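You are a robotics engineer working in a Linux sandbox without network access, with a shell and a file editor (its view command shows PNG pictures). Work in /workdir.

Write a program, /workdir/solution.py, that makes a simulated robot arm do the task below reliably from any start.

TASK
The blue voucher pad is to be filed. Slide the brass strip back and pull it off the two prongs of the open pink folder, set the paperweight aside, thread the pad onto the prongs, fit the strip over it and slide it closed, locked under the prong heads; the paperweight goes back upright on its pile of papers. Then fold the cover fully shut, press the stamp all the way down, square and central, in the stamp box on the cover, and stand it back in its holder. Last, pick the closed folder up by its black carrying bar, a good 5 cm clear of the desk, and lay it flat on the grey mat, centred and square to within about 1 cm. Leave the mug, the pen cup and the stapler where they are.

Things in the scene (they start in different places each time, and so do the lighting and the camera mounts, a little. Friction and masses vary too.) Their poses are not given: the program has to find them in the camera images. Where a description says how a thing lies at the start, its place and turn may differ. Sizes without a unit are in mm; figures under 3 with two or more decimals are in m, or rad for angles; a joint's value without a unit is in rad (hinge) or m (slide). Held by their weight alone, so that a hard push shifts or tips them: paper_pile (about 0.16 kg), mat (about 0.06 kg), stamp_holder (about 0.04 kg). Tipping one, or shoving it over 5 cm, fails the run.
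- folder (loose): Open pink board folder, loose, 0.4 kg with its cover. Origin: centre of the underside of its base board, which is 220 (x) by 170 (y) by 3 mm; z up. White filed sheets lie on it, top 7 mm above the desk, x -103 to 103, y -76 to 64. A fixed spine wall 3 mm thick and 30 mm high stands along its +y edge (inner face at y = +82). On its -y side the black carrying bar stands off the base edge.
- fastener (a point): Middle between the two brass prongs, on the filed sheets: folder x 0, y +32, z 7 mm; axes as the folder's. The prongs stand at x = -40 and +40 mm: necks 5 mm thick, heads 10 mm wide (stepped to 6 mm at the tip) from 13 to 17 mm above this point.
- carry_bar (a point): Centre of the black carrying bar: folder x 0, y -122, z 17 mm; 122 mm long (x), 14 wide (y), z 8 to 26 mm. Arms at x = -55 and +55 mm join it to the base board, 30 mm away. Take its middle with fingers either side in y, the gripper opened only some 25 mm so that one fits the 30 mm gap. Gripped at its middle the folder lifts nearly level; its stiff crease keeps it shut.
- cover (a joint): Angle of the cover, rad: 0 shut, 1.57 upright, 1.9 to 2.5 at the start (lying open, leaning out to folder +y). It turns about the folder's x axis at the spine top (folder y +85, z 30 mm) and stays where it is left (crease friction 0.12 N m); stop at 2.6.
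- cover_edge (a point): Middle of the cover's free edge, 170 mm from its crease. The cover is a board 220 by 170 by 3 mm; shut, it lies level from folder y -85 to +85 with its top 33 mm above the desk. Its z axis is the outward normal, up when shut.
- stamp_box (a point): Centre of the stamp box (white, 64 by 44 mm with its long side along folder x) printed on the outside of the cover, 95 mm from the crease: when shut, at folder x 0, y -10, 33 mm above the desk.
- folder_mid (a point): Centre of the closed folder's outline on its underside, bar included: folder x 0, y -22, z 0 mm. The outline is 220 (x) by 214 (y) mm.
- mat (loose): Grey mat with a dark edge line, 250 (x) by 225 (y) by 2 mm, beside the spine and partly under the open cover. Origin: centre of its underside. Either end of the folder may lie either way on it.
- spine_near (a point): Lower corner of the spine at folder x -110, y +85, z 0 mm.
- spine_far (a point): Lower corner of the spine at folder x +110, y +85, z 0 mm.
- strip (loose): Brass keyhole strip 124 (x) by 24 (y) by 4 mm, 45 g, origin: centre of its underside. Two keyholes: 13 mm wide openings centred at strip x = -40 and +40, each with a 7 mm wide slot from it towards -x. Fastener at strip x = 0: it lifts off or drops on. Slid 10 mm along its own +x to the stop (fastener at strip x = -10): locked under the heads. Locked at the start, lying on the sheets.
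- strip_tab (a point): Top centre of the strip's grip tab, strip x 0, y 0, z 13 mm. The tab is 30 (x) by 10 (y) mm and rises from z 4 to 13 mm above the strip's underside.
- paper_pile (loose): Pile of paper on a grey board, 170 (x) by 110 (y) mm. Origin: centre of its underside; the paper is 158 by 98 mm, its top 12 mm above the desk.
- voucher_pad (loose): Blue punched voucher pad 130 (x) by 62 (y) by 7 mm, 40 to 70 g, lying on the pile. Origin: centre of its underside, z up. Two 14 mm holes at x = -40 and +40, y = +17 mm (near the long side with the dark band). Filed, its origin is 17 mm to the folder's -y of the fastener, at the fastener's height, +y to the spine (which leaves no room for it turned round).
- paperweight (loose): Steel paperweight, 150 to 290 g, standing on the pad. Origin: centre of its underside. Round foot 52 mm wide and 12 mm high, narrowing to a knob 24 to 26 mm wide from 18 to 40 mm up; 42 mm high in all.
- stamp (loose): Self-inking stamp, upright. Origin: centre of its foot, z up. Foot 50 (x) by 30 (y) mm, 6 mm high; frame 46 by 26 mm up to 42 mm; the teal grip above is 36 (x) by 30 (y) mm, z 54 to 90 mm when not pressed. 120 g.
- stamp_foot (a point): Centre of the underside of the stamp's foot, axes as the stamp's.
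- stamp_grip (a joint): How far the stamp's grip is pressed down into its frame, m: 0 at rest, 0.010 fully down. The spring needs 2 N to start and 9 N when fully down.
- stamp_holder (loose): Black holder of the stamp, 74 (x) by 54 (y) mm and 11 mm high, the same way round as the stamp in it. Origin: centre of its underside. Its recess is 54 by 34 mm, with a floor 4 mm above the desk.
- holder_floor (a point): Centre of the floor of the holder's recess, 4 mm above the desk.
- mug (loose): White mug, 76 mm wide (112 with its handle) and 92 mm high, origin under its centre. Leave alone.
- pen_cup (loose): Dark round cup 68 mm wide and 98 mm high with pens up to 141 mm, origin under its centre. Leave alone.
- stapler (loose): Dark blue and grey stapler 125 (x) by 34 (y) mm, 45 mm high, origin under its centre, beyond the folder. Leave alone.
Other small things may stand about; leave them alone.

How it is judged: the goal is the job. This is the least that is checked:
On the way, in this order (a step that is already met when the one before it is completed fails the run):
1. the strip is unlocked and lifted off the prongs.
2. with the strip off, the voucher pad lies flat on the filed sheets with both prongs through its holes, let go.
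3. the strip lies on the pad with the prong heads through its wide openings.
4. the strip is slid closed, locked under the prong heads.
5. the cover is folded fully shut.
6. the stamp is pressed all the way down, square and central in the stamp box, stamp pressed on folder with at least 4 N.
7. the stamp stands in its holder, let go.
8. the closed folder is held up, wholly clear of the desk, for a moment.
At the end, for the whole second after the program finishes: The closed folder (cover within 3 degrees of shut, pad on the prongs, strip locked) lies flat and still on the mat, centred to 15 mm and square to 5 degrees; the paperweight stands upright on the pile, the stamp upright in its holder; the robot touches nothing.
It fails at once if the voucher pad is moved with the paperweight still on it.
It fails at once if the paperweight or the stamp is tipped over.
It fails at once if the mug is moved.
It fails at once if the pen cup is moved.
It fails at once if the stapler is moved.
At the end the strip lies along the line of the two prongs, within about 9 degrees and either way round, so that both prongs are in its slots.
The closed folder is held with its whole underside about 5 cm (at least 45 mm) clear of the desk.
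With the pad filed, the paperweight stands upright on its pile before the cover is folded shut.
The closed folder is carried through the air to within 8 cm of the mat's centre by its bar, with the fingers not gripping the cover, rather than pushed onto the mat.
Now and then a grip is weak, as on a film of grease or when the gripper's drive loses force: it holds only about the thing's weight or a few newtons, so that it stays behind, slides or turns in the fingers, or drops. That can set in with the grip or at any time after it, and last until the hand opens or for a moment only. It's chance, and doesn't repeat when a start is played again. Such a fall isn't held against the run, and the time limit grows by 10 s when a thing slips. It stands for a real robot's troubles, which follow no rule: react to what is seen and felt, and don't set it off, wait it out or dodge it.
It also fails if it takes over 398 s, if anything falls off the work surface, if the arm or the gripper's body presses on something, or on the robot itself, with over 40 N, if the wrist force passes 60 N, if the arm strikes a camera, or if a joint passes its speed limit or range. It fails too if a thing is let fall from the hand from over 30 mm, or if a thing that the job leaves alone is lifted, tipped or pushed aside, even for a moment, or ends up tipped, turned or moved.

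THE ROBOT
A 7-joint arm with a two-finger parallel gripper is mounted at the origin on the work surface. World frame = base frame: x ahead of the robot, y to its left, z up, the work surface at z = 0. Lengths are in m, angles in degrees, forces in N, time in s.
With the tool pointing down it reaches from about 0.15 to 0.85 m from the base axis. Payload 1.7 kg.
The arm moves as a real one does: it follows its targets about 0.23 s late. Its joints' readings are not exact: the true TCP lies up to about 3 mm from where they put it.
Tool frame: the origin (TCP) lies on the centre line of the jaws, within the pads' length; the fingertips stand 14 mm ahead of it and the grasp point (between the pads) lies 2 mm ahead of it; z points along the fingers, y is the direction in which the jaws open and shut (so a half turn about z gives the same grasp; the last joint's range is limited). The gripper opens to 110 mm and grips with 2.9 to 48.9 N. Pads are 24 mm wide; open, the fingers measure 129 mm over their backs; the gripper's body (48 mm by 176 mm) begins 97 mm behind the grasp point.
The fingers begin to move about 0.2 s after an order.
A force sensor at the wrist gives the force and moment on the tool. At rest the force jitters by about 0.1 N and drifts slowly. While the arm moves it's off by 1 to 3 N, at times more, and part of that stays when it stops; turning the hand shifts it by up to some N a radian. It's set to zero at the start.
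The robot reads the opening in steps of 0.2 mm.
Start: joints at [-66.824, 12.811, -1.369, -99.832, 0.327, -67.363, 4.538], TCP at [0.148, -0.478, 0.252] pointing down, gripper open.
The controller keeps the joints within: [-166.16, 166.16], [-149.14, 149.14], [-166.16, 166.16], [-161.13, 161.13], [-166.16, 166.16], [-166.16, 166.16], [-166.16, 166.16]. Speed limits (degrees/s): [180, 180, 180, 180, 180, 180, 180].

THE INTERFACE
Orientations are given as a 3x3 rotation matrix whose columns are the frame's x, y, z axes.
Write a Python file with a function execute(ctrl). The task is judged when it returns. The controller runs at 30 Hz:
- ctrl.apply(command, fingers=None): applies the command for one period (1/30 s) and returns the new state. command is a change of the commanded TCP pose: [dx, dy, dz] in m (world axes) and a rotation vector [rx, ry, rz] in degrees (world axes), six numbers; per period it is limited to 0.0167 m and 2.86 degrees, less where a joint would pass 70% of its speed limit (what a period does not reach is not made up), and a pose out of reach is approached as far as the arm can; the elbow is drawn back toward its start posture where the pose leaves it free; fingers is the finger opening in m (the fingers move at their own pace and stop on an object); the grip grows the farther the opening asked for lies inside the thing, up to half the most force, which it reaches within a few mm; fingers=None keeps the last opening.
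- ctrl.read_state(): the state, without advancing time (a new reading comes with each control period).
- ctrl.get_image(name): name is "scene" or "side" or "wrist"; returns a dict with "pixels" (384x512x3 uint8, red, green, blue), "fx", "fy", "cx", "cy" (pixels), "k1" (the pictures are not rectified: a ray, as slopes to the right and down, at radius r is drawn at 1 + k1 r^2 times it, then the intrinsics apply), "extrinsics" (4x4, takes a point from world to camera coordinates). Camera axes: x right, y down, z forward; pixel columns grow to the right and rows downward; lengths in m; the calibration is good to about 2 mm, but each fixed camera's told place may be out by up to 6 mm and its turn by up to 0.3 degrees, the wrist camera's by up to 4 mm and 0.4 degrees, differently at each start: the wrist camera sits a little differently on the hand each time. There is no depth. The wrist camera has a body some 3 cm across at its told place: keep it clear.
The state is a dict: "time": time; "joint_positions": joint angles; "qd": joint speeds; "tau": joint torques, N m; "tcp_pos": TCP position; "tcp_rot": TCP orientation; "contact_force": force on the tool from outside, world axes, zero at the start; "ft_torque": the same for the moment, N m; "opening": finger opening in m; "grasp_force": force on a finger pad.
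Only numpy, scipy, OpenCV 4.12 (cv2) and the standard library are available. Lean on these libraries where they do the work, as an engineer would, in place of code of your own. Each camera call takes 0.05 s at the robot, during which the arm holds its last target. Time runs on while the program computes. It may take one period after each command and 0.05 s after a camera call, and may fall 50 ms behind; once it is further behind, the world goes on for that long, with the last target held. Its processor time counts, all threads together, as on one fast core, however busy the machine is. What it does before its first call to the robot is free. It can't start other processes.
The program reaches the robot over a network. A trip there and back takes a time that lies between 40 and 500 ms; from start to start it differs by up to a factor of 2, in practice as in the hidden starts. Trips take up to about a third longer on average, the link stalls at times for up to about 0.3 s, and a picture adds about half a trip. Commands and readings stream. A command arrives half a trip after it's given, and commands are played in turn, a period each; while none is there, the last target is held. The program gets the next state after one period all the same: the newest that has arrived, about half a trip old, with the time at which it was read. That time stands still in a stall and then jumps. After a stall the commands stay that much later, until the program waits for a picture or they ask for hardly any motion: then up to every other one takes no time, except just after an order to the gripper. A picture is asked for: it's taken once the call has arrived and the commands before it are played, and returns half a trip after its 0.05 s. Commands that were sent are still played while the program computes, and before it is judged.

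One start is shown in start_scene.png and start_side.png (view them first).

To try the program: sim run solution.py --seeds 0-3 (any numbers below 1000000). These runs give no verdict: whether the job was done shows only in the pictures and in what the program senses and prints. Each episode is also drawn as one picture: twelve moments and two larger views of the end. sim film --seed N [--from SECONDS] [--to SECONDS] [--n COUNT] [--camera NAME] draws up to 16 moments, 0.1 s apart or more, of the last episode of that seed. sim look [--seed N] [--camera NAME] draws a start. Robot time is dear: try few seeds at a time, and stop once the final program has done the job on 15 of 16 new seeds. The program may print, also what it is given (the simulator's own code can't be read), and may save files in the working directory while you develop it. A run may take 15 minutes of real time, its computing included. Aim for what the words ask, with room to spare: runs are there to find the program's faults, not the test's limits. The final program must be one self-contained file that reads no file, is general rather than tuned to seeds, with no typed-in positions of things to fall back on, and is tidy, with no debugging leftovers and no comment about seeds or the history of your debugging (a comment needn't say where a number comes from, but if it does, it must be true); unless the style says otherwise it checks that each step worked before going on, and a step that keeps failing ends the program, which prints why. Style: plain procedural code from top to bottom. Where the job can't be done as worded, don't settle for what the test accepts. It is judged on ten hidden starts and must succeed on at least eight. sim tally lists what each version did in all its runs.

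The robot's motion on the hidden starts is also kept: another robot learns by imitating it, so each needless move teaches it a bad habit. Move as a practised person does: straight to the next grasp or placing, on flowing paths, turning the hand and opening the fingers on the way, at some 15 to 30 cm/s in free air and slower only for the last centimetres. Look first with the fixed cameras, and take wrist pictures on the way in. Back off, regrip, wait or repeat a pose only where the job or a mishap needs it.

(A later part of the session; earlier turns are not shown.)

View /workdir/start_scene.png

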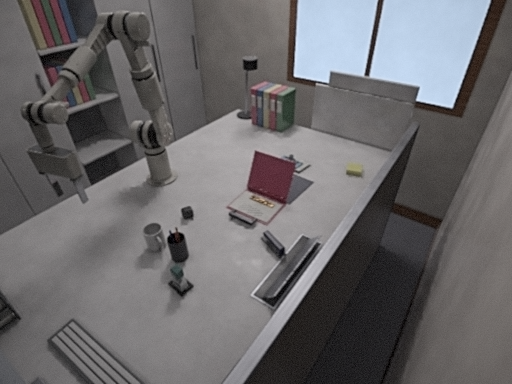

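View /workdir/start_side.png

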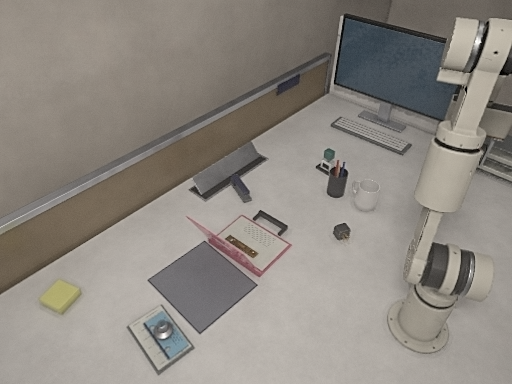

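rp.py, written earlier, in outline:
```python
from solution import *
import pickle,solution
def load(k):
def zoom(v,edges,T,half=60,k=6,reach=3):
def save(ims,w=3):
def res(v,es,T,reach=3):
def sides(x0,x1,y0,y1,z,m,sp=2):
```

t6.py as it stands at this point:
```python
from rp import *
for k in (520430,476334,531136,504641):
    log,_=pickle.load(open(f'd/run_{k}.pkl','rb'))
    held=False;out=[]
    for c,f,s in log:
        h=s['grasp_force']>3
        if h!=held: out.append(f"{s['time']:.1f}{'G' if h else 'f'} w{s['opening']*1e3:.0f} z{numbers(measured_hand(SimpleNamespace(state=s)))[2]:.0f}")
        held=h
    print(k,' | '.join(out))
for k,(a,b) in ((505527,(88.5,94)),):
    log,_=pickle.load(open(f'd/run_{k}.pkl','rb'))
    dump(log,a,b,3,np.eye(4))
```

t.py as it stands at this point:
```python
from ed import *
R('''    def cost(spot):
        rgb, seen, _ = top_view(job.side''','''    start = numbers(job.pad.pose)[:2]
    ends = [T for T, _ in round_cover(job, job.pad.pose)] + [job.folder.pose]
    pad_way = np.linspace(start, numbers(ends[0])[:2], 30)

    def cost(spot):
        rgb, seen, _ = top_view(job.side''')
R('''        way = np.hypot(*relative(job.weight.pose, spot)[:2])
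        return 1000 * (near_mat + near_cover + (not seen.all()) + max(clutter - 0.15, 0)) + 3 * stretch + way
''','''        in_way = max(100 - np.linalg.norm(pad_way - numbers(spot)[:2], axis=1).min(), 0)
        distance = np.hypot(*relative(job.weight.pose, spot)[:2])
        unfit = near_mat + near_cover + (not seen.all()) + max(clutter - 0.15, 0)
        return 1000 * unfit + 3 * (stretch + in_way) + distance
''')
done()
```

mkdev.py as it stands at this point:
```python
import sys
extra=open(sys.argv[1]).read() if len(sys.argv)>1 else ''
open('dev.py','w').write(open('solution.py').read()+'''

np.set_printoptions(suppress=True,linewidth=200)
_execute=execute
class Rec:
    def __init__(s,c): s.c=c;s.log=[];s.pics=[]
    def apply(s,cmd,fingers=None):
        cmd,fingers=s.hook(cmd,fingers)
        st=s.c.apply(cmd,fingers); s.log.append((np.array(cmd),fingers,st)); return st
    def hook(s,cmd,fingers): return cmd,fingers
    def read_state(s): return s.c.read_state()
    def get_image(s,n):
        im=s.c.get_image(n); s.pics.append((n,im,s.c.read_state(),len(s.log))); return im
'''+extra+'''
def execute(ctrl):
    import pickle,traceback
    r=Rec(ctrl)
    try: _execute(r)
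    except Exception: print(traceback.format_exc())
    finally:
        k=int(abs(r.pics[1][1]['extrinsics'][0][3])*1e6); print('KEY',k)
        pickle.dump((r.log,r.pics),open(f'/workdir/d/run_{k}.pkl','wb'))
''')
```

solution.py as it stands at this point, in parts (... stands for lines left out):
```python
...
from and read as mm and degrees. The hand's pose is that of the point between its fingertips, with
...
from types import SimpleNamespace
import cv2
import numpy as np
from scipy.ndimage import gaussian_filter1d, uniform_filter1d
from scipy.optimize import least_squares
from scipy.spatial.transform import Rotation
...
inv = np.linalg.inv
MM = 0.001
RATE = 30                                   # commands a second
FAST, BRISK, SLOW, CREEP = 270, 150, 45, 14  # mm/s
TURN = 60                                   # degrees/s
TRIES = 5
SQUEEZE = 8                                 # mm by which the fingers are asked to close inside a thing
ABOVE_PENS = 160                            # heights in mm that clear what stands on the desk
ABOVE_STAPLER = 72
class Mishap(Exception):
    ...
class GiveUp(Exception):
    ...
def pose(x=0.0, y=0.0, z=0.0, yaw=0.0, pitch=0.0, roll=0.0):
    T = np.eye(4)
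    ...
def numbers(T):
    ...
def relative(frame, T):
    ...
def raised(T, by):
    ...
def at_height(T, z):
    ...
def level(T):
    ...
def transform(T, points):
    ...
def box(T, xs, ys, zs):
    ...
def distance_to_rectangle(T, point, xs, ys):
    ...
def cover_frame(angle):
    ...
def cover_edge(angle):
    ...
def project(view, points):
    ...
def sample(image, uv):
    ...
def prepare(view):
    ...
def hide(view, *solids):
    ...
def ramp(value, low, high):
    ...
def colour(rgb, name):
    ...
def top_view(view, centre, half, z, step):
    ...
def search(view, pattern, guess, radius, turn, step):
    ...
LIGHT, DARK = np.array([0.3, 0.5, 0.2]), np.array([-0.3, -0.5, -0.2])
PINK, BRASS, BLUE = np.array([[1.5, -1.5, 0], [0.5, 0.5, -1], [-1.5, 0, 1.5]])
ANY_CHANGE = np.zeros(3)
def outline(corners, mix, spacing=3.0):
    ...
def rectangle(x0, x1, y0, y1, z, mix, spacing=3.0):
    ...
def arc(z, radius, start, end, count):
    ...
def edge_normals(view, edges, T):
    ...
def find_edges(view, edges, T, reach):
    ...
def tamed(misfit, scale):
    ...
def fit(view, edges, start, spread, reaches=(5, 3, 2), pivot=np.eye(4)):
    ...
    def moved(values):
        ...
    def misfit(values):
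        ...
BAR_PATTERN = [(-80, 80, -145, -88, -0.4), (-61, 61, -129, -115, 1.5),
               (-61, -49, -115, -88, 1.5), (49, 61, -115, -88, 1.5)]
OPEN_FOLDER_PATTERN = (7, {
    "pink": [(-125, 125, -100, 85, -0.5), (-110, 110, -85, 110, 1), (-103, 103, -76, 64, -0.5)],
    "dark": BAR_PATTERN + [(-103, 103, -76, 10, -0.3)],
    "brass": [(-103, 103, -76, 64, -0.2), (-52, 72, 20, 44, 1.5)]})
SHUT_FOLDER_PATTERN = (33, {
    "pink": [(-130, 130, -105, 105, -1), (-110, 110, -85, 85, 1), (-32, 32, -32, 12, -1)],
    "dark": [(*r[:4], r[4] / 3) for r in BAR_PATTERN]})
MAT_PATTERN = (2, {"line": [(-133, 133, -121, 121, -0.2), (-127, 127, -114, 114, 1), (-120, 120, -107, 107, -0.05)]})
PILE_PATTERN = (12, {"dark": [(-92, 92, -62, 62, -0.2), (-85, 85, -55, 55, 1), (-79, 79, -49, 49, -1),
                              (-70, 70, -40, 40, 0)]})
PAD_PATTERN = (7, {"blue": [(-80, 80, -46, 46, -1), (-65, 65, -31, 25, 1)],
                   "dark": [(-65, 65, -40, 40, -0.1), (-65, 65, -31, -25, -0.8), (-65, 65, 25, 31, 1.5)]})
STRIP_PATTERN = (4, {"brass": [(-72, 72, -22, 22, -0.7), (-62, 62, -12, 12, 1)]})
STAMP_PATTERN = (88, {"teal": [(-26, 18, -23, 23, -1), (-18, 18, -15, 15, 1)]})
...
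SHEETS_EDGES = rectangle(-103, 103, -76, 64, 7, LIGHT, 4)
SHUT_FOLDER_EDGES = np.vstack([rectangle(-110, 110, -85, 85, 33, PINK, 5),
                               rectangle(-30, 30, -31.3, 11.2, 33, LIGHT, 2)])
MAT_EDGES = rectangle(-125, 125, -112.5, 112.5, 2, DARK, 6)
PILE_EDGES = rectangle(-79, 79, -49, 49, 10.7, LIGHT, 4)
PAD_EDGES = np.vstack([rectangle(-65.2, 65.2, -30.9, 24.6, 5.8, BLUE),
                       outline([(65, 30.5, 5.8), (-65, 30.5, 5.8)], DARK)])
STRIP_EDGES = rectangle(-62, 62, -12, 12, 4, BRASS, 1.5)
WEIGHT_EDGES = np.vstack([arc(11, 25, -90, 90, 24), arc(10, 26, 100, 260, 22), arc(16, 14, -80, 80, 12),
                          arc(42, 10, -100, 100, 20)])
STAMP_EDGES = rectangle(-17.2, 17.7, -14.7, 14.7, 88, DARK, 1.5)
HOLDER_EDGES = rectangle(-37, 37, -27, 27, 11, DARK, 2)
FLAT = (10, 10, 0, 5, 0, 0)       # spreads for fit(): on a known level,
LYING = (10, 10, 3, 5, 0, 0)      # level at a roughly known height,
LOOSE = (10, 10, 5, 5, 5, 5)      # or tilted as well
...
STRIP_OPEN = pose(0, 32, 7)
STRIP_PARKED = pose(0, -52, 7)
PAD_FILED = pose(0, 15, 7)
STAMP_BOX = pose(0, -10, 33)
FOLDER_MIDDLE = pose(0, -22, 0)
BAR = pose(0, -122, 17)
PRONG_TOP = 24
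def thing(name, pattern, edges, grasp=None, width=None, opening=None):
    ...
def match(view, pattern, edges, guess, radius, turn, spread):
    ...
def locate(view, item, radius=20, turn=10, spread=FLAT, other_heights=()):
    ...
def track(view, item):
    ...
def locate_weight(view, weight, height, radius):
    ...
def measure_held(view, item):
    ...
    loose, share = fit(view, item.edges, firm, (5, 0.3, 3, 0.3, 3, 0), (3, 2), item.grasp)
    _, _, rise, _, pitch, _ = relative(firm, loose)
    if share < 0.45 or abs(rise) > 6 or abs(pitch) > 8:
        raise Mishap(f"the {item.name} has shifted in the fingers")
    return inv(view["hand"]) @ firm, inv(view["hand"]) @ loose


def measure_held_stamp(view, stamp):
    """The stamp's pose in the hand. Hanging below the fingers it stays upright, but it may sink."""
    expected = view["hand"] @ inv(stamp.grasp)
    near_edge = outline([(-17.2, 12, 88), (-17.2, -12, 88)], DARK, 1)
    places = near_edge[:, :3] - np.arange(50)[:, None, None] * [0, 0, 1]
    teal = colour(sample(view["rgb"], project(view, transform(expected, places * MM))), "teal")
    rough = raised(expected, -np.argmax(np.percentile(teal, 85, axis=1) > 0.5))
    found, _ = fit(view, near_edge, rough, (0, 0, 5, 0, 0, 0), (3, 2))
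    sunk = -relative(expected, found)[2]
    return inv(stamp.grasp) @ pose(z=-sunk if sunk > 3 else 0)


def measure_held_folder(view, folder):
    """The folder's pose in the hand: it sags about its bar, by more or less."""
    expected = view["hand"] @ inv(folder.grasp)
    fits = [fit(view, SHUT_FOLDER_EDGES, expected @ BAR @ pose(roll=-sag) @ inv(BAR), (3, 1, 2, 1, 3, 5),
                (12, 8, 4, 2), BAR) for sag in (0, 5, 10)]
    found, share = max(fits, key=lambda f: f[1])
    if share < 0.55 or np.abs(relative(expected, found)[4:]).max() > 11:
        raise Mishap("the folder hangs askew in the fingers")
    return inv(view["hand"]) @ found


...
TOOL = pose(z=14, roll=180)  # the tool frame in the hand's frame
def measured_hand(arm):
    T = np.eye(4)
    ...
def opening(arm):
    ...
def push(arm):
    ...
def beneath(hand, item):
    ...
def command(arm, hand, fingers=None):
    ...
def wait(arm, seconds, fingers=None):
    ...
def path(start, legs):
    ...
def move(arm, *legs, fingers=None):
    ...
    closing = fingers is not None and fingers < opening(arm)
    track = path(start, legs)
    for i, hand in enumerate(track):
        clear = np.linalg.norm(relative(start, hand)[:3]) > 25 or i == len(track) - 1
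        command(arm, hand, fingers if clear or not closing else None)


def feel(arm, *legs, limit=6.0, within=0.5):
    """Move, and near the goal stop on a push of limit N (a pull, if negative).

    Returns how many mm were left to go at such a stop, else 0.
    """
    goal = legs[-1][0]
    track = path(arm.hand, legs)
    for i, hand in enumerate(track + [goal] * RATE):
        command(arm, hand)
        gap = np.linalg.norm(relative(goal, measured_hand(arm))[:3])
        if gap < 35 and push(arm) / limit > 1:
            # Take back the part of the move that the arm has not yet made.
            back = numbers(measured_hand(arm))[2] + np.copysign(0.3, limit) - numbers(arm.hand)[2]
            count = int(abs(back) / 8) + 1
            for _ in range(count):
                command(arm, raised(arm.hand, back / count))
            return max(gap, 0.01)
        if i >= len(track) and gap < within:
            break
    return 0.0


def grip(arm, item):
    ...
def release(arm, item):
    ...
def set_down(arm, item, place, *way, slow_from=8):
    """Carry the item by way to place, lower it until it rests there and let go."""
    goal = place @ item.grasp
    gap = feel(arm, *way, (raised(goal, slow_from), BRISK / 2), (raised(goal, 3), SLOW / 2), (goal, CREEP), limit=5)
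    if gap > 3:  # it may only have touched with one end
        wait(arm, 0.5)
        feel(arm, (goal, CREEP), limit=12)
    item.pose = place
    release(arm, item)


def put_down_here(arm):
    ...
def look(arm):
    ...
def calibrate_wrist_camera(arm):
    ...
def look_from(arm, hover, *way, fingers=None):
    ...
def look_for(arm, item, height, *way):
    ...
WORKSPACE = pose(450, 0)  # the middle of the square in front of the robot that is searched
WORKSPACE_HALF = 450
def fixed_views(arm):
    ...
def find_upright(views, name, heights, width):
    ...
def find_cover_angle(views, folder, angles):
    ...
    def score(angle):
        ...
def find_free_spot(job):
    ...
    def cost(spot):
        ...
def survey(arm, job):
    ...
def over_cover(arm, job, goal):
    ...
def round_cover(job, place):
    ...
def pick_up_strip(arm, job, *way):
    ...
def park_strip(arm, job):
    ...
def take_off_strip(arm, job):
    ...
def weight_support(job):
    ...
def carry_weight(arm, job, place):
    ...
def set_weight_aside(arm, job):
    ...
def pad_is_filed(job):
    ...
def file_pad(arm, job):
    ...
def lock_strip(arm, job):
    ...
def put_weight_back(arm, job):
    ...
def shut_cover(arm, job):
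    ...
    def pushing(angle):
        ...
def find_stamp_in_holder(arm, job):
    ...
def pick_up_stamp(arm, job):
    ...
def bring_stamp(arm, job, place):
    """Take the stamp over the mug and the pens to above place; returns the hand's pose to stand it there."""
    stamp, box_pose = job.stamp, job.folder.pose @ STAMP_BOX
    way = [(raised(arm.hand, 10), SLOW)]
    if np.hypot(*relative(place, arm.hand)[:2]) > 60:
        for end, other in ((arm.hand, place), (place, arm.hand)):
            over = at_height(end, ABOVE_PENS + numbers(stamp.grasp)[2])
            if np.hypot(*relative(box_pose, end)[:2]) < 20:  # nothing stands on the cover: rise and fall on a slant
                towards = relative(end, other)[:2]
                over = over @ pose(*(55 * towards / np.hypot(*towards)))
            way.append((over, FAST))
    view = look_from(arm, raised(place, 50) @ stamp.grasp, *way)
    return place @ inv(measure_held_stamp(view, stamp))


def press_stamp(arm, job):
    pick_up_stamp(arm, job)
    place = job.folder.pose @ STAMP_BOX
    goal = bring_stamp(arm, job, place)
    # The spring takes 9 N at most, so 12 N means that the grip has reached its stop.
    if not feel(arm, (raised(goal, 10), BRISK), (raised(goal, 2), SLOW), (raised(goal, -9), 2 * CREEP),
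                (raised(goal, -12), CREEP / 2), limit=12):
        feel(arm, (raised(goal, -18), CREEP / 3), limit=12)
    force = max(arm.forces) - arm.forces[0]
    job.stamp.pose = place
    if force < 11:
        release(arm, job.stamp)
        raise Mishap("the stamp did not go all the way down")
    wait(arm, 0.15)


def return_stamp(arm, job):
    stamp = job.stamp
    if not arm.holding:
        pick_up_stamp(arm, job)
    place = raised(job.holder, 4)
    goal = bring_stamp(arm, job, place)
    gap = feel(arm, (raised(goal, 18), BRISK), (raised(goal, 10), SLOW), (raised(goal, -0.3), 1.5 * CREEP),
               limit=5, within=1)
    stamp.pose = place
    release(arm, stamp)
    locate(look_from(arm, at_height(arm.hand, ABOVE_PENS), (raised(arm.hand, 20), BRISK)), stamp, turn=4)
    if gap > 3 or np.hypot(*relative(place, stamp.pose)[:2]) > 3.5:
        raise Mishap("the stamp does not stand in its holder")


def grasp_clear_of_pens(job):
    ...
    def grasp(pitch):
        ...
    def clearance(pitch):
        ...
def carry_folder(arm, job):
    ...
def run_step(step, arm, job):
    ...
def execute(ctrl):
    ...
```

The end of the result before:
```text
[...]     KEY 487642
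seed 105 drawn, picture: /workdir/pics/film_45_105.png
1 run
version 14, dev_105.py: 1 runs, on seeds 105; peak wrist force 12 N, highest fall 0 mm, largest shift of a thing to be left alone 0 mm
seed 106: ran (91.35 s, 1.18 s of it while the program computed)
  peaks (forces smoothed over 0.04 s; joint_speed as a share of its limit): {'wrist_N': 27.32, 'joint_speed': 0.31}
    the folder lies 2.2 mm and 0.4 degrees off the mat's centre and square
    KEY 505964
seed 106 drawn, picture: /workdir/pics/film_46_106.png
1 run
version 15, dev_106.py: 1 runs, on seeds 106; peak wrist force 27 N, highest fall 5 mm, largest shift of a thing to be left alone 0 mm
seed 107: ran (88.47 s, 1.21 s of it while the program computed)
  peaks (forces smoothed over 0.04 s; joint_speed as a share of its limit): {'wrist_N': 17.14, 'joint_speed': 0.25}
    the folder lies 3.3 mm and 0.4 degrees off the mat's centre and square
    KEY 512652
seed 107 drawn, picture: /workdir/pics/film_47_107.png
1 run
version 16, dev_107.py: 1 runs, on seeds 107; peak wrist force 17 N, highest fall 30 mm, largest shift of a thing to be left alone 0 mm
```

```bash
cd /workdir && cat > t6.py <<'EOF'
from rp import *
for k in (512652,505964):
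    log,_=pickle.load(open(f'd/run_{k}.pkl','rb'))
    held=False;out=[]
    for c,f,s in log:
        h=s['grasp_force']>3
        if h!=held: out.append(f"{s['time']:.1f}{'G' if h else 'f'} w{s['opening']*1e3:.0f} z{numbers(measured_hand(SimpleNamespace(state=s)))[2]:.0f}")
        held=h
    print(k,' | '.join(out))
    F=np.array([np.linalg.norm(s['contact_force']) for _,_,s in log]);print('peak',F.max(),log[F.argmax()][2]['time'])
log,_=pickle.load(open(f'd/run_512652.pkl','rb'))
dump(log,70,75.5,3,np.eye(4))
EOF
python3 t6.py
```

```text
512652 6.8G w10 z13 | 12.1f w10 z13 | 18.2G w24 z41 | 22.3f w30 z22 | 25.7G w62 z13 | 32.9f w64 z10 | 36.0G w10 z14 | 40.9f w13 z20 | 47.7G w24 z22 | 51.2f w26 z34 | 58.0G w0 z34 | 58.2f w2 z34 | 63.4G w30 z48 | 74.0f w34 z96 | 78.8G w14 z5 | 85.7f w17 z7
peak 17.894951323886445 69.6333
505964 7.1G w10 z13 | 12.5f w10 z13 | 18.7G w25 z41 | 22.5f w26 z21 | 25.9G w62 z14 | 33.4f w62 z9 | 36.7G w10 z13 | 41.7f w13 z24 | 48.1G w25 z21 | 51.7f w26 z34 | 59.1G w0 z34 | 59.2f w1 z34 | 65.0G w30 z49 | 75.9f w31 z49 | 81.4G w14 z5 | 88.5f w17 z10
peak 28.26470977459694 40.4917
70.04 None [ 623.77 -155.95   68.08    9.47   -0.04   -0.02] [-0.12  3.69  8.02] 29.9 24.4
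70.13 None [ 623.69 -156.01   70.24    9.48   -0.04   -0.02] [0.76 3.37 5.89] 29.9 24.4
70.24 None [ 623.04 -156.18   76.5     9.59   -0.07    0.01] [2.34 3.84 1.18] 29.9 24.4
70.33 None [ 618.61 -158.18   85.24    9.62    0.25    0.14] [ 0.38  3.26 -3.21] 29.9 24.4
70.44 None [ 613.01 -165.54  106.71    9.54    0.24    0.08] [ 1.39  2.86 -1.43] 29.9 24.4
70.53 None [ 607.89 -172.32  127.47    9.5     0.15    0.03] [ 0.63  2.35 -2.69] 29.9 24.4
70.63 None [ 601.25 -180.08  150.91    9.37    0.09    0.01] [ 1.36  3.39 -1.89] 29.9 24.4
70.72 None [ 594.07 -188.29  170.91    8.77    0.01   -0.02] [ 1.35  2.38 -0.63] 29.9 24.4
70.83 None [ 582.68 -201.38  188.68    6.67   -0.1    -0.05] [ 2.19  3.48 -1.43] 29.9 24.4
70.92 None [ 569.95 -216.31  197.44    3.47   -0.17   -0.09] [ 2.24  2.16 -1.26] 29.9 24.4
71.03 None [ 550.87 -236.    201.21   -1.4    -0.01   -0.06] [ 0.76  2.01 -0.83] 29.9 24.4
71.14 None [ 531.95 -255.83  201.49   -6.56    0.08   -0.05] [ 0.09  1.6  -0.95] 29.9 24.4
71.23 None [ 519.01 -270.23  197.14  -10.29    0.     -0.09] [-0.    1.43 -0.93] 29.9 24.4
71.34 None [ 509.53 -280.68  183.78  -13.15   -0.15   -0.09] [-0.19  1.16 -1.02] 29.9 24.4
71.43 None [ 505.45 -284.81  165.46  -14.39   -0.14   -0.06] [-0.31  1.6  -0.79] 29.9 24.4
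71.54 None [ 502.71 -287.01  140.77  -15.09   -0.03   -0.04] [ 1.    2.37 -0.79] 29.9 24.4
71.64 None [ 500.68 -288.26  121.41  -15.43    0.1    -0.06] [ 0.33  1.72 -2.48] 29.9 24.4
72.11 None [ 501.91 -287.42   99.99  -15.45   -0.07    0.  ] [ 1.12  1.86 -0.97] 29.9 24.4
72.2 None [ 501.84 -287.42   99.56  -15.44   -0.05   -0.  ] [ 0.95  1.87 -1.3 ] 29.9 24.4
72.31 None [ 501.79 -287.38   99.22  -15.44   -0.03   -0.  ] [ 1.11  1.9  -1.26] 29.9 24.4
72.41 None [ 501.76 -287.34   99.14  -15.43   -0.02   -0.01] [ 1.1   1.96 -1.25] 29.9 24.4
72.5 None [ 501.81 -287.38   99.09  -15.42   -0.02   -0.01] [ 1.22  1.7  -1.26] 29.9 24.4
72.6 None [ 500.71 -286.8   100.22  -15.42    0.17    0.03] [ 1.13  1.82 -1.97] 29.9 24.4
72.7 None [ 500.82 -286.86  104.11  -15.42    0.15    0.02] [ 0.84  1.75 -1.4 ] 29.9 24.4
72.81 None [ 501.58 -287.32  107.33  -15.42   -0.     -0.01] [ 0.99  1.58 -1.01] 29.9 24.4
72.91 None [ 501.84 -287.36  107.53  -15.42   -0.03   -0.01] [ 0.85  1.68 -1.19] 29.9 24.4
73.0 None [ 502.46 -287.64  107.08  -15.42   -0.13   -0.02] [ 1.06  1.85 -1.02] 29.9 24.4
73.1 None [ 502.26 -287.61  104.93  -15.42   -0.12   -0.02] [ 1.04  1.96 -1.36] 29.9 24.4
73.19 None [ 501.93 -287.41  102.54  -15.42   -0.06   -0.01] [ 0.87  1.92 -1.4 ] 29.9 24.4
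73.3 None [ 501.78 -287.3   100.03  -15.42   -0.02   -0.  ] [ 1.32  2.13 -1.21] 29.9 24.4
73.41 None [ 501.66 -287.28   98.21  -15.42    0.     -0.  ] [ 1.05  2.2  -1.5 ] 29.9 24.4
73.5 None [ 501.67 -287.31   97.35  -15.42    0.     -0.01] [ 1.13  2.14 -1.59] 29.9 24.4
73.61 0.048 [ 501.68 -287.31   96.89  -15.42    0.     -0.01] [ 0.89  1.84 -1.19] 29.9 24.4
73.71 0.048 [ 501.71 -287.34   96.71  -15.42   -0.     -0.01] [ 0.91  1.73 -1.29] 29.9 24.4
73.81 None [ 501.69 -287.27   96.46  -15.42    0.01   -0.  ] [ 0.89  1.81 -1.36] 29.9 24.4
73.89 None [ 501.65 -287.27   96.35  -15.41    0.02   -0.  ] [ 0.94  1.88 -1.26] 29.9 24.4
74.01 None [ 501.65 -287.38   96.25  -15.42    0.03   -0.01] [1.02 1.76 0.22] 38.7 0.0
74.09 None [ 501.71 -287.34   96.17  -15.42    0.03   -0.  ] [0.83 1.92 0.03] 46.3 0.0
74.21 None [ 501.79 -287.38   96.64  -15.42    0.     -0.01] [ 1.2   1.59 -0.06] 47.8 0.0
74.3 None [ 500.6  -286.77   99.32  -15.42    0.16    0.03] [ 0.82  1.85 -0.61] 48.0 0.0
74.4 None [ 500.48 -286.74  108.37  -15.42    0.19    0.03] [ 1.66  2.05 -1.26] 48.0 0.0
74.51 None [ 501.47 -287.24  125.15  -15.42    0.06    0.  ] [0.58 1.16 0.05] 48.0 0.0
74.59 None [ 502.12 -287.59  138.62  -15.42   -0.07   -0.02] [ 1.05  1.77 -0.12] 48.0 0.0
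75.07 None [ 501.51 -287.22  159.07  -15.42    0.04    0.01] [ 0.98  1.69 -0.1 ] 48.0 0.0
75.16 None [ 501.53 -287.24  159.42  -15.42    0.03    0.  ] [ 1.07  1.67 -0.25] 48.0 0.0
75.25 None [ 501.55 -287.23  159.63  -15.42    0.03    0.  ] [ 1.18  1.8  -0.2 ] 48.0 0.0
75.38 0.026000000000000002 [ 501.71 -287.29  159.83  -15.41    0.01   -0.  ] [ 0.94  1.73 -0.3 ] 48.0 0.0
75.46 0.026000000000000002 [ 502.61 -287.18  160.43  -15.24   -0.02   -0.02] [ 0.56  1.89 -0.08] 48.0 0.0
```

```bash
cd /workdir && cat > t6.py <<'EOF'
from rp import *
import glob
ims=[]
for fn in sorted(glob.glob('d/run_*.pkl')):
    k=int(fn[6:-4])
    try: log,V=load(k)
    except Exception as e: print(k,e); continue
    _,pics=pickle.load(open(fn,'rb'))
    for i,view in V.items():
        s=pics[i][2]
        if abs(s['opening']*1e3-30)<1 and s['grasp_force']>1:
            expected=view['hand']@pose(z=-44)
            near_edge = outline([(-17.2, 12, 88), (-17.2, -12, 88)], DARK, 1)
            places = near_edge[:, :3] - np.arange(50)[:, None, None] * [0, 0, 1]
            rgb=sample(view["rgb"], project(view, transform(expected, places * MM)))
            teal = colour(rgb, "teal")
            p=np.percentile(teal,85,axis=1)
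            print(k,i,np.argmax(p>.5),p[::4].round(1),np.median(rgb[12],axis=0))
            ims.append(np.ascontiguousarray(view['pixels'][170:384,200:360,::-1]))
            cv2.putText(ims[-1],f'{k} {i}',(2,12),0,.45,(0,255,255))
            for z in (0,49):
                uv=project(view, transform(expected, places[z] * MM))-[200,170]
                for q in uv[[0,-1]]: cv2.circle(ims[-1],tuple(q.round().astype(int).tolist()),1,(0,0,255),-1)
while len(ims)%10: ims.append(ims[0]*0)
cv2.imwrite('d/a.png',np.vstack([np.hstack(ims[r:r+10]) for r in range(0,len(ims),10)]))
log,_=pickle.load(open(f'd/run_505964.pkl','rb'))
dump(log,38.6,41.8,3,np.eye(4))
EOF
python3 t6.py
```

View /workdir/d/a.png

```text
476334 15 1 [0.4 1.  1.  1.  1.  1.  1.  1.  1.  1.  1.  1.  1. ] [0.46 0.59 0.59]
476334 16 0 [0.5 0.8 0.9 0.9 0.9 0.9 1.  0.9 0.9 0.9 0.9 0.9 1. ] [0.51 0.62 0.63]
476660 15 2 [0. 1. 1. 1. 1. 1. 1. 1. 1. 1. 1. 1. 1.] [0.41 0.55 0.55]
476660 17 1 [0.1 1.  1.  1.  1.  1.  1.  1.  1.  1.  1.  1.  1. ] [0.41 0.55 0.55]
476660 18 2 [0.  0.6 0.6 0.6 0.7 0.7 0.7 0.7 0.8 0.8 0.8 0.9 0.9] [0.62 0.71 0.71]
482985 15 20 [0.  0.  0.  0.  0.  0.6 0.6 0.6 0.7 0.6 0.7 0.7 0.8] [0.96 0.59 0.69]
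482985 16 16 [0.  0.  0.  0.  0.5 1.  1.  1.  1.  0.9 0.9 0.8 0.7] [0.99 0.99 1.  ]
487642 15 1 [0.3 1.  1.  1.  1.  1.  1.  1.  1.  1.  1.  1.  1. ] [0.27 0.39 0.38]
487642 16 1 [0. 1. 1. 1. 1. 1. 1. 1. 1. 1. 1. 1. 1.] [0.22 0.3  0.29]
496109 19 19 [0. 0. 0. 0. 0. 1. 1. 1. 1. 1. 1. 1. 1.] [1.04 0.62 0.74]
496109 20 16 [0.  0.  0.  0.  0.5 1.  1.  1.  1.  0.8 0.9 0.8 0.9] [1.01 1.02 1.01]
497042 21 19 [0. 0. 0. 0. 0. 1. 1. 1. 1. 1. 1. 1. 1.] [1.01 0.6  0.73]
497042 22 17 [0.  0.  0.  0.  0.2 1.  1.  1.  1.  1.  1.  1.  1. ] [0.98 0.98 0.98]
503549 16 1 [0.3 1.  1.  1.  1.  1.  1.  1.  1.  1.  1.  1.  1. ] [0.44 0.58 0.56]
503549 17 1 [0.3 0.8 0.8 0.7 0.7 0.7 0.7 0.7 0.8 0.8 0.8 0.8 0.9] [0.52 0.61 0.6 ]
504641 19 3 [0. 1. 1. 1. 1. 1. 1. 1. 1. 1. 1. 1. 1.] [0.32 0.47 0.46]
504641 20 3 [0. 1. 1. 1. 1. 1. 1. 1. 1. 1. 1. 1. 1.] [0.32 0.47 0.46]
505527 25 27 [0. 0. 0. 0. 0. 0. 0. 1. 1. 1. 1. 1. 1.] [1.02 0.61 0.72]
505527 26 26 [0.  0.  0.  0.  0.  0.  0.  0.9 0.9 0.9 0.9 0.9 0.9] [0.89 0.9  0.89]
505964 15 1 [0.4 0.7 0.6 0.6 0.5 0.5 0.4 0.3 0.4 0.3 0.3 0.2 0.3] [0.29 0.34 0.35]
505964 16 1 [0.3 0.8 0.7 0.7 0.7 0.7 0.7 0.7 0.7 0.7 0.8 0.8 0.8] [0.3  0.37 0.37]
509349 15 1 [0.3 1.  1.  1.  1.  1.  1.  1.  1.  1.  1.  1.  1. ] [0.34 0.47 0.46]
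509349 16 1 [0.2 1.  1.  1.  1.  1.  1.  1.  1.  1.  1.  1.  1. ] [0.24 0.32 0.31]
509354 15 0 [0.8 0.9 0.9 0.9 0.9 0.9 0.8 0.7 0.7 0.6 0.5 0.4 0.4] [0.46 0.57 0.56]
509354 16 0 [0.7 0.8 0.8 0.7 0.7 0.7 0.7 0.6 0.6 0.6 0.6 0.5 0.5] [0.52 0.62 0.61]
512652 15 1 [0.3 0.7 0.7 0.7 0.7 0.7 0.7 0.7 0.7 0.7 0.8 0.8 0.8] [0.51 0.61 0.61]
512652 16 48 [0.2 0.2 0.2 0.2 0.2 0.2 0.3 0.3 0.3 0.4 0.4 0.4 0.5] [0.72 0.78 0.79]
520430 15 0 [0.9 1.  1.  1.  1.  1.  0.8 0.5 0.4 0.3 0.3 0.3 0.2] [0.42 0.55 0.56]
520430 16 0 [0.8 1.  1.  1.  0.8 0.7 0.6 0.5 0.6 0.5 0.6 0.6 0.6] [0.35 0.46 0.46]
531136 15 1 [0.3 1.  1.  1.  1.  1.  1.  1.  1.  1.  1.  1.  1. ] [0.38 0.52 0.52]
531136 16 1 [0.1 1.  1.  1.  1.  1.  1.  0.9 0.9 0.9 1.  1.  1. ] [0.25 0.34 0.34]
38.76 None [ 497.32 -113.1    39.06   -2.11   -0.     -0.01] [-2.43 -1.75 -0.07] 9.3 24.5
38.86 None [ 497.31 -112.92   39.08   -2.11   -0.     -0.01] [-2.06 -1.7  -0.23] 9.3 24.5
38.96 None [ 497.34 -112.78   39.09   -2.1    -0.01   -0.01] [-2.18 -2.    0.05] 9.3 24.4
39.06 None [ 497.39 -112.65   39.09   -2.09   -0.01   -0.01] [-2.18 -1.77 -0.02] 9.3 24.4
39.16 None [ 497.55 -112.57   39.04   -2.09   -0.05   -0.01] [-2.25 -1.75 -0.  ] 9.3 24.5
39.25 None [ 497.95 -112.53   38.65   -2.11   -0.12   -0.02] [-2.08 -1.82 -0.04] 9.3 24.4
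39.35 None [ 498.12 -112.42   36.65   -2.14   -0.12   -0.02] [-1.94 -1.64  0.19] 9.3 24.4
39.46 None [ 497.95 -112.28   33.85   -2.18   -0.05   -0.01] [-1.93 -1.54 -0.35] 9.3 24.4
39.55 None [ 497.89 -112.23   31.92   -2.2    -0.02   -0.01] [-2.17 -1.63 -0.02] 9.3 24.4
39.66 None [ 497.93 -112.16   30.11   -2.2    -0.01   -0.02] [-2.03 -1.88  0.2 ] 9.3 24.4
39.75 None [ 497.95 -112.01   28.72   -2.2    -0.01   -0.01] [-2.02 -1.86  0.39] 9.3 24.4
39.86 None [ 498.   -111.91   27.18   -2.19   -0.01   -0.01] [-1.99 -1.86  0.23] 9.3 24.5
39.96 None [ 497.99 -111.81   25.75   -2.18   -0.01   -0.01] [-2.21 -1.87  0.21] 9.3 24.4
40.04 None [ 498.11 -111.8    24.67   -2.18   -0.02   -0.01] [-2.25 -1.96  1.06] 9.3 24.5
40.16 None [ 498.19 -111.83   24.23   -2.18   -0.02   -0.01] [-5.3  -0.28 15.95] 9.3 24.5
40.25 None [ 498.48 -111.86   24.13   -2.17   -0.07   -0.03] [-6.28 -0.15 22.27] 9.3 24.5
40.35 None [ 498.84 -111.98   24.12   -2.18   -0.13   -0.03] [-7.12  0.27 26.12] 9.3 24.5
40.47 None [ 499.   -112.1    24.12   -2.2    -0.16   -0.04] [-7.38  0.58 27.07] 9.3 24.5
40.56 None [ 499.01 -112.08   24.19   -2.19   -0.17   -0.04] [-5.72 -0.34 18.84] 9.3 24.5
40.67 None [ 498.94 -112.1    24.25   -2.2    -0.16   -0.04] [-3.18 -1.18 12.49] 9.3 24.5
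40.76 None [ 498.97 -112.03   24.33   -2.2    -0.11   -0.04] [-2.63 -2.19  4.47] 9.3 24.5
40.86 None [ 499.21 -112.03   24.37   -2.22   -0.02   -0.02] [-3.06 -1.96  3.5 ] 9.3 24.5
40.96 None [ 501.07 -111.92   24.37   -2.21   -0.01    0.  ] [-2.91 -1.5   2.87] 9.3 24.5
40.97 None [ 501.27 -111.94   24.36   -2.21   -0.01    0.  ] [-2.69 -1.86  2.79] 9.3 24.5
40.97 0.022 [ 501.27 -111.94   24.36   -2.21   -0.01    0.  ] [-2.69 -1.86  2.79] 9.3 24.5
41.25 0.022 [ 506.73 -112.36   24.38   -2.22   -0.01    0.  ] [-2.52 -1.57  2.16] 9.3 24.5
41.37 0.022 [ 507.59 -112.47   24.39   -2.22   -0.     -0.  ] [-2.69 -1.39  2.11] 9.3 24.5
41.46 0.022 [ 507.84 -112.52   24.39   -2.24    0.      0.  ] [-2.67 -1.49  1.78] 9.3 24.5
41.55 0.022 [ 508.14 -112.49   24.5    -2.23   -0.01   -0.  ] [-2.59 -1.52  1.74] 9.3 24.5
41.62 0.022 [ 508.23 -112.51   24.49   -2.23   -0.     -0.  ] [-2.46 -1.37  1.65] 9.3 24.5
41.74 0.022 [ 508.25 -112.43   24.41   -2.23    0.01    0.  ] [-2.24 -1.73  0.04] 17.6 0.0
```

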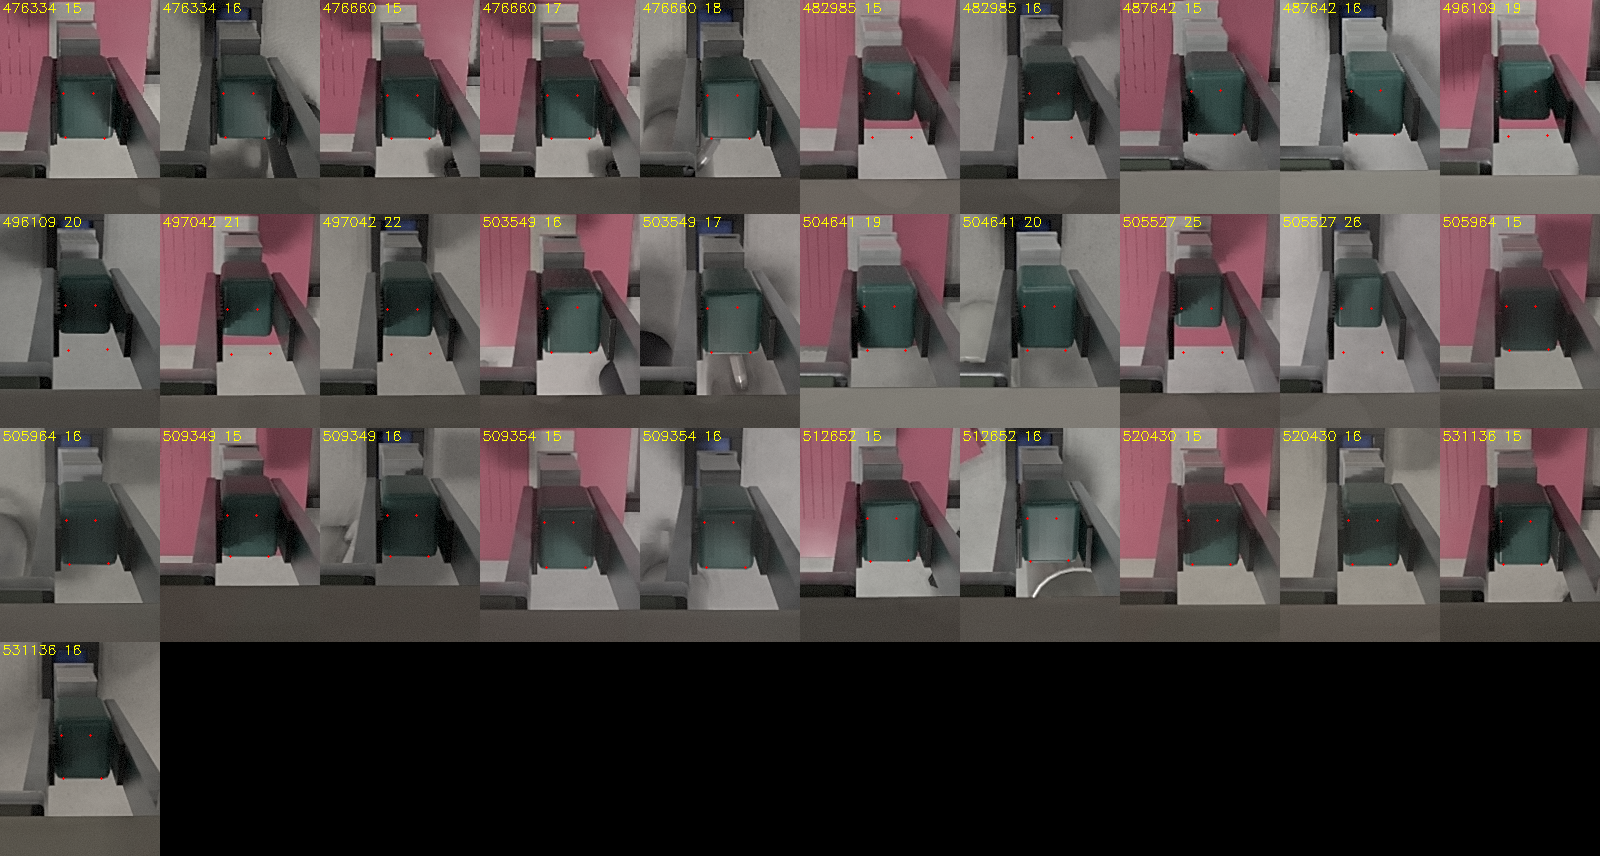

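```bash
cd /workdir && cat > t.py <<'EOF'
from ed import *
between('def measure_held_stamp(','def measure_held_folder(','''def measure_stamp_sink(view, stamp):
    """How many mm the held stamp has sunk in the fingers. Hanging below them, it stays upright."""
    expected = view["hand"] @ inv(stamp.grasp)
    near_edge = np.linspace((-17.2, 12, 88), (-17.2, -12, 88), 24)
    places = near_edge - np.arange(45)[:, None, None] * [0, 0, 1]
    teal = colour(sample(view["rgb"], project(view, transform(expected, places * MM))), "teal")
    sunk = np.argmax(np.percentile(teal, 85, axis=1) > 0.1)  # glare can leave little of the colour
    return sunk if sunk > 3 else 0


''')
R('''def feel(arm, *legs, limit=6.0, within=0.5):
    """Move, and near the goal stop on a push of limit N (a pull, if negative).
''','''def feel(arm, *legs, limit=6.0, near=35, within=0.5):
    """Move, and in the last near mm stop on a push of limit N (a pull, if negative).
''')
R('if gap < 35 and push','if gap < near and push')
R('''    gap = feel(arm, *way, (raised(goal, slow_from), BRISK / 2), (raised(goal, 3), SLOW / 2), (goal, CREEP), limit=5)
''','''    gap = feel(arm, *way, (raised(goal, slow_from), BRISK / 2), (raised(goal, 3), SLOW / 2), (goal, CREEP),
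               limit=5, near=max(35, slow_from))
''')
R('''        feel(arm, (goal, CREEP), limit=12)
''','''        feel(arm, (goal, CREEP), limit=12, near=np.inf)
''')
R('''to above place; returns the hand's pose to stand it there."""''','''to above place. Returns how far it has sunk."""''')
R('''    return place @ inv(measure_held_stamp(view, stamp))
''','''    return measure_stamp_sink(view, stamp)
''')
between('''    goal = bring_stamp(arm, job, place)
    # The spring''','''    force = max(''','''    standing = place @ job.stamp.grasp
    touch = raised(standing, bring_stamp(arm, job, place))
    # The spring takes 9 N at most, so 12 N means that the grip has reached its stop.
    if not feel(arm, (raised(touch, 10), BRISK), (raised(touch, 2), SLOW), (raised(touch, -9), 2 * CREEP),
                (raised(touch, -12), CREEP / 2), limit=12):
        feel(arm, (raised(standing, -18), CREEP / 3), limit=12, near=np.inf)
''')
between('''    goal = bring_stamp(arm, job, place)
    gap = feel''','''    locate(look_from(arm, at_height(arm.hand, ABOVE_PENS)''','''    sunk = bring_stamp(arm, job, place)
    set_down(arm, stamp, place, (raised(place @ stamp.grasp, min(sunk + 24, 50)), BRISK), slow_from=min(sunk + 12, 50))
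''')
R('''    if gap > 3 or np.hypot(*relative(place, stamp.pose)[:2]) > 3.5:''','''    if np.hypot(*relative(place, stamp.pose)[:2]) > 3.5:''')
done()
EOF
cat ed.py; python3 t.py; grep -n -A62 "^def bring_stamp" solution.py; grep -n -B2 -A14 "^def measure_stamp_sink" solution.py; awk 'length>120{print FNR": "length}' solution.py
cat > t6.py <<'EOF'
from rp import *
import glob
for fn in sorted(glob.glob('d/run_*.pkl')):
    k=int(fn[6:-4]); log,V=load(k); _,pics=pickle.load(open(fn,'rb'))
    print(k,[int(measure_stamp_sink(v,SimpleNamespace(grasp=pose(z=44)))) for i,v in V.items() if abs(pics[i][2]['opening']*1e3-30)<1 and pics[i][2]['grasp_force']>1])
EOF
python3 t6.py
```

```text
s=open('solution.py').read()
def R(a,b):
    global s
    assert s.count(a)==1,(s.count(a),a)
    s=s.replace(a,b)
def between(a,b,new):
    global s
    i=s.index(a);j=s.index(b,i);s=s[:i]+new+s[j:]
def done(): open('solution.py','w').write(s)
935:def bring_stamp(arm, job, place):
936-    """Take the stamp over the mug and the pens to above place. Returns how far it has sunk."""
937-    stamp, box_pose = job.stamp, job.folder.pose @ STAMP_BOX
938-    way = [(raised(arm.hand, 10), SLOW)]
939-    if np.hypot(*relative(place, arm.hand)[:2]) > 60:
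940-        for end, other in ((arm.hand, place), (place, arm.hand)):
941-            over = at_height(end, ABOVE_PENS + numbers(stamp.grasp)[2])
942-            if np.hypot(*relative(box_pose, end)[:2]) < 20:  # nothing stands on the cover: rise and fall on a slant
943-                towards = relative(end, other)[:2]
944-                over = over @ pose(*(55 * towards / np.hypot(*towards)))
945-            way.append((over, FAST))
946-    view = look_from(arm, raised(place, 50) @ stamp.grasp, *way)
947-    return measure_stamp_sink(view, stamp)
948-
949-
950-def press_stamp(arm, job):
951-    pick_up_stamp(arm, job)
952-    place = job.folder.pose @ STAMP_BOX
953-    standing = place @ job.stamp.grasp
954-    touch = raised(standing, bring_stamp(arm, job, place))
955-    # The spring takes 9 N at most, so 12 N means that the grip has reached its stop.
956-    if not feel(arm, (raised(touch, 10), BRISK), (raised(touch, 2), SLOW), (raised(touch, -9), 2 * CREEP),
957-                (raised(touch, -12), CREEP / 2), limit=12):
958-        feel(arm, (raised(standing, -18), CREEP / 3), limit=12, near=np.inf)
959-    force = max(arm.forces) - arm.forces[0]
960-    job.stamp.pose = place
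961-    if force < 11:
962-        release(arm, job.stamp)
963-        raise Mishap("the stamp did not go all the way down")
964-    wait(arm, 0.15)
965-
966-
967-def return_stamp(arm, job):
968-    stamp = job.stamp
969-    if not arm.holding:
970-        pick_up_stamp(arm, job)
971-    place = raised(job.holder, 4)
972-    sunk = bring_stamp(arm, job, place)
973-    set_down(arm, stamp, place, (raised(place @ stamp.grasp, min(sunk + 24, 50)), BRISK), slow_from=min(sunk + 12, 50))
974-    locate(look_from(arm, at_height(arm.hand, ABOVE_PENS), (raised(arm.hand, 20), BRISK)), stamp, turn=4)
975-    if np.hypot(*relative(place, stamp.pose)[:2]) > 3.5:
976-        raise Mishap("the stamp does not stand in its holder")
977-
978-
979-def grasp_clear_of_pens(job):
980-    """The grasp on the bar, leaning along it just enough to keep the gripper's body off the pens."""
981-    def grasp(pitch):
982-        return pose(0, -122, 4 + abs(pitch) / 10, pitch=pitch)
983-
984-    def clearance(pitch):
985-        hand = job.folder.pose @ grasp(pitch)
986-        axis = transform(inv(hand) @ job.cup, np.array([(0, 0, z * MM) for z in range(90, 142, 10)])) / MM
987-        outside = axis - np.clip(axis, (-24, -88, 109), (24, 88, 200))
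988-        return np.linalg.norm(outside[:, :2], axis=1).min() - 34
989-
990-    pitch = max((0, 12, -12, 24, -24), key=lambda p: min(clearance(p), 10))
991-    return grasp(pitch)
992-
993-
994-def carry_folder(arm, job):
995-    folder, mat = job.folder, job.mat
996-    far = np.hypot(*relative(folder.pose @ BAR, arm.hand)[:2]) > 40
997-    way = [(at_height(folder.pose @ BAR, ABOVE_PENS), FAST)] if far else []
390-
391-
392:def measure_stamp_sink(view, stamp):
393-    """How many mm the held stamp has sunk in the fingers. Hanging below them, it stays upright."""
394-    expected = view["hand"] @ inv(stamp.grasp)
395-    near_edge = np.linspace((-17.2, 12, 88), (-17.2, -12, 88), 24)
396-    places = near_edge - np.arange(45)[:, None, None] * [0, 0, 1]
397-    teal = colour(sample(view["rgb"], project(view, transform(expected, places * MM))), "teal")
398-    sunk = np.argmax(np.percentile(teal, 85, axis=1) > 0.1)  # glare can leave little of the colour
399-    return sunk if sunk > 3 else 0
400-
401-
402-def measure_held_folder(view, folder):
403-    """The folder's pose in the hand: it sags about its bar, by more or less."""
404-    expected = view["hand"] @ inv(folder.grasp)
405-    fits = [fit(view, SHUT_FOLDER_EDGES, expected @ BAR @ pose(roll=-sag) @ inv(BAR), (3, 1, 2, 1, 3, 5),
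406-                (12, 8, 4, 2), BAR) for sag in (0, 5, 10)]
476334 [0, 0]
476660 [0, 0, 0]
482985 [19, 16]
487642 [0, 0]
496109 [18, 16]
497042 [18, 16]
497252 []
503549 [0, 0]
504641 [0, 0]
505527 [27, 25]
505964 [0, 0]
509349 [0, 0]
509354 [0, 0]
512652 [0, 0]
520430 [0, 0]
531136 [0, 0]
```

```bash
cd /workdir && cat > t6.py <<'EOF'
from rp import *
for k in (487642,509354,512652):
    log,pics=pickle.load(open(f'd/run_{k}.pkl','rb'))
    p=[q for q in pics if abs(q[2]['opening']*1e3-30)<1 and q[2]['grasp_force']>1][0]
    f0=p[2]['contact_force'][2]
    print(k,[(round(float(numbers(measured_hand(SimpleNamespace(state=s)))[2]),1),round(float(s['contact_force'][2]-f0),1)) for c,f,s in log[p[3]+24:p[3]+100:4]])
EOF
python3 t6.py
```

```text
487642 [(91.1, -0.4), (82.9, -0.3), (77.8, 0.2), (74.3, 5.3), (71.2, 7.4), (69.3, 8.7), (68.3, 9.3), (67.6, 9.8), (67.2, 10.1), (67.2, 11.5), (67.1, 12.1), (67.1, 12.3), (67.1, 12.3), (67.1, 10.3), (67.4, 9.8), (67.9, 9.2), (71.1, 6.8), (80.5, -1.4), (103.1, -0.8)]
509354 [(90.3, 0.1), (83.0, 0.1), (77.3, 3.1), (74.0, 5.6), (71.1, 7.0), (69.3, 8.8), (68.5, 9.4), (67.7, 9.6), (67.3, 11.8), (67.3, 12.6), (67.2, 12.9), (67.2, 13.3), (67.4, 10.0), (67.7, 9.8), (68.2, 9.3), (72.0, 6.3), (81.7, -1.0), (105.1, 0.0), (132.9, 0.4)]
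512652 [(94.8, -0.1), (86.1, -0.1), (79.3, 0.3), (76.1, 4.1), (72.5, 6.5), (70.5, 8.2), (69.0, 8.8), (68.3, 9.2), (67.7, 9.9), (67.5, 10.1), (67.4, 10.1), (67.4, 10.0), (67.3, 10.2), (67.2, 10.4), (67.2, 10.2), (67.2, 10.2), (67.2, 10.1), (67.1, 10.6), (67.1, 12.0)]
```

```bash
cd /workdir && cat > t.py <<'EOF'
from ed import *
between('''    standing = place @ job.stamp.grasp
''','''        release(arm, job.stamp)
        raise Mishap("the stamp did not go''','''    sunk = bring_stamp(arm, job, place)
    touch = raised(place @ job.stamp.grasp, sunk)
    # The spring takes 9 N at most, so 13 N means that the grip has reached its stop.
    feel(arm, (raised(touch, 10), BRISK), (raised(touch, 2), SLOW), (raised(touch, -9), 2 * CREEP),
         (raised(touch, -18 - sunk), CREEP / 2), limit=13, near=35 + sunk)
    job.stamp.pose = place
    if max(arm.forces) - arm.forces[0] < 12:
''')
done()
EOF
python3 t.py; grep -n -A18 "^def press_stamp" solution.py; rm dev_1*.py; python3 mkdev.py; sim run dev.py --seeds 107 | grep -v printed; sim tally | tail -1
```

```text
950:def press_stamp(arm, job):
951-    pick_up_stamp(arm, job)
952-    place = job.folder.pose @ STAMP_BOX
953-    sunk = bring_stamp(arm, job, place)
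954-    touch = raised(place @ job.stamp.grasp, sunk)
955-    # The spring takes 9 N at most, so 13 N means that the grip has reached its stop.
956-    feel(arm, (raised(touch, 10), BRISK), (raised(touch, 2), SLOW), (raised(touch, -9), 2 * CREEP),
957-         (raised(touch, -18 - sunk), CREEP / 2), limit=13, near=35 + sunk)
958-    job.stamp.pose = place
959-    if max(arm.forces) - arm.forces[0] < 12:
960-        release(arm, job.stamp)
961-        raise Mishap("the stamp did not go all the way down")
962-    wait(arm, 0.15)
963-
964-
965-def return_stamp(arm, job):
966-    stamp = job.stamp
967-    if not arm.holding:
968-        pick_up_stamp(arm, job)
seed 107: ran (87.03 s, 1.22 s of it while the program computed)
  peaks (forces smoothed over 0.04 s; joint_speed as a share of its limit): {'wrist_N': 21.79, 'joint_speed': 0.25}
      1.3 s  survey: done
     11.5 s  take off strip: done
     21.7 s  set weight aside: done
     33.7 s  file pad: done
     41.5 s  lock strip: done
     51.9 s  put weight back: done
     58.8 s  shut cover: done
     67.5 s  press stamp: done
     73.5 s  return stamp: done
    the folder lies 3.3 mm and 0.4 degrees off the mat's centre and square
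     85.5 s  carry folder: done
    KEY 512652
seed 107 drawn, picture: /workdir/pics/film_48_107.png
1 run
The program as it stands hasn't run.
```

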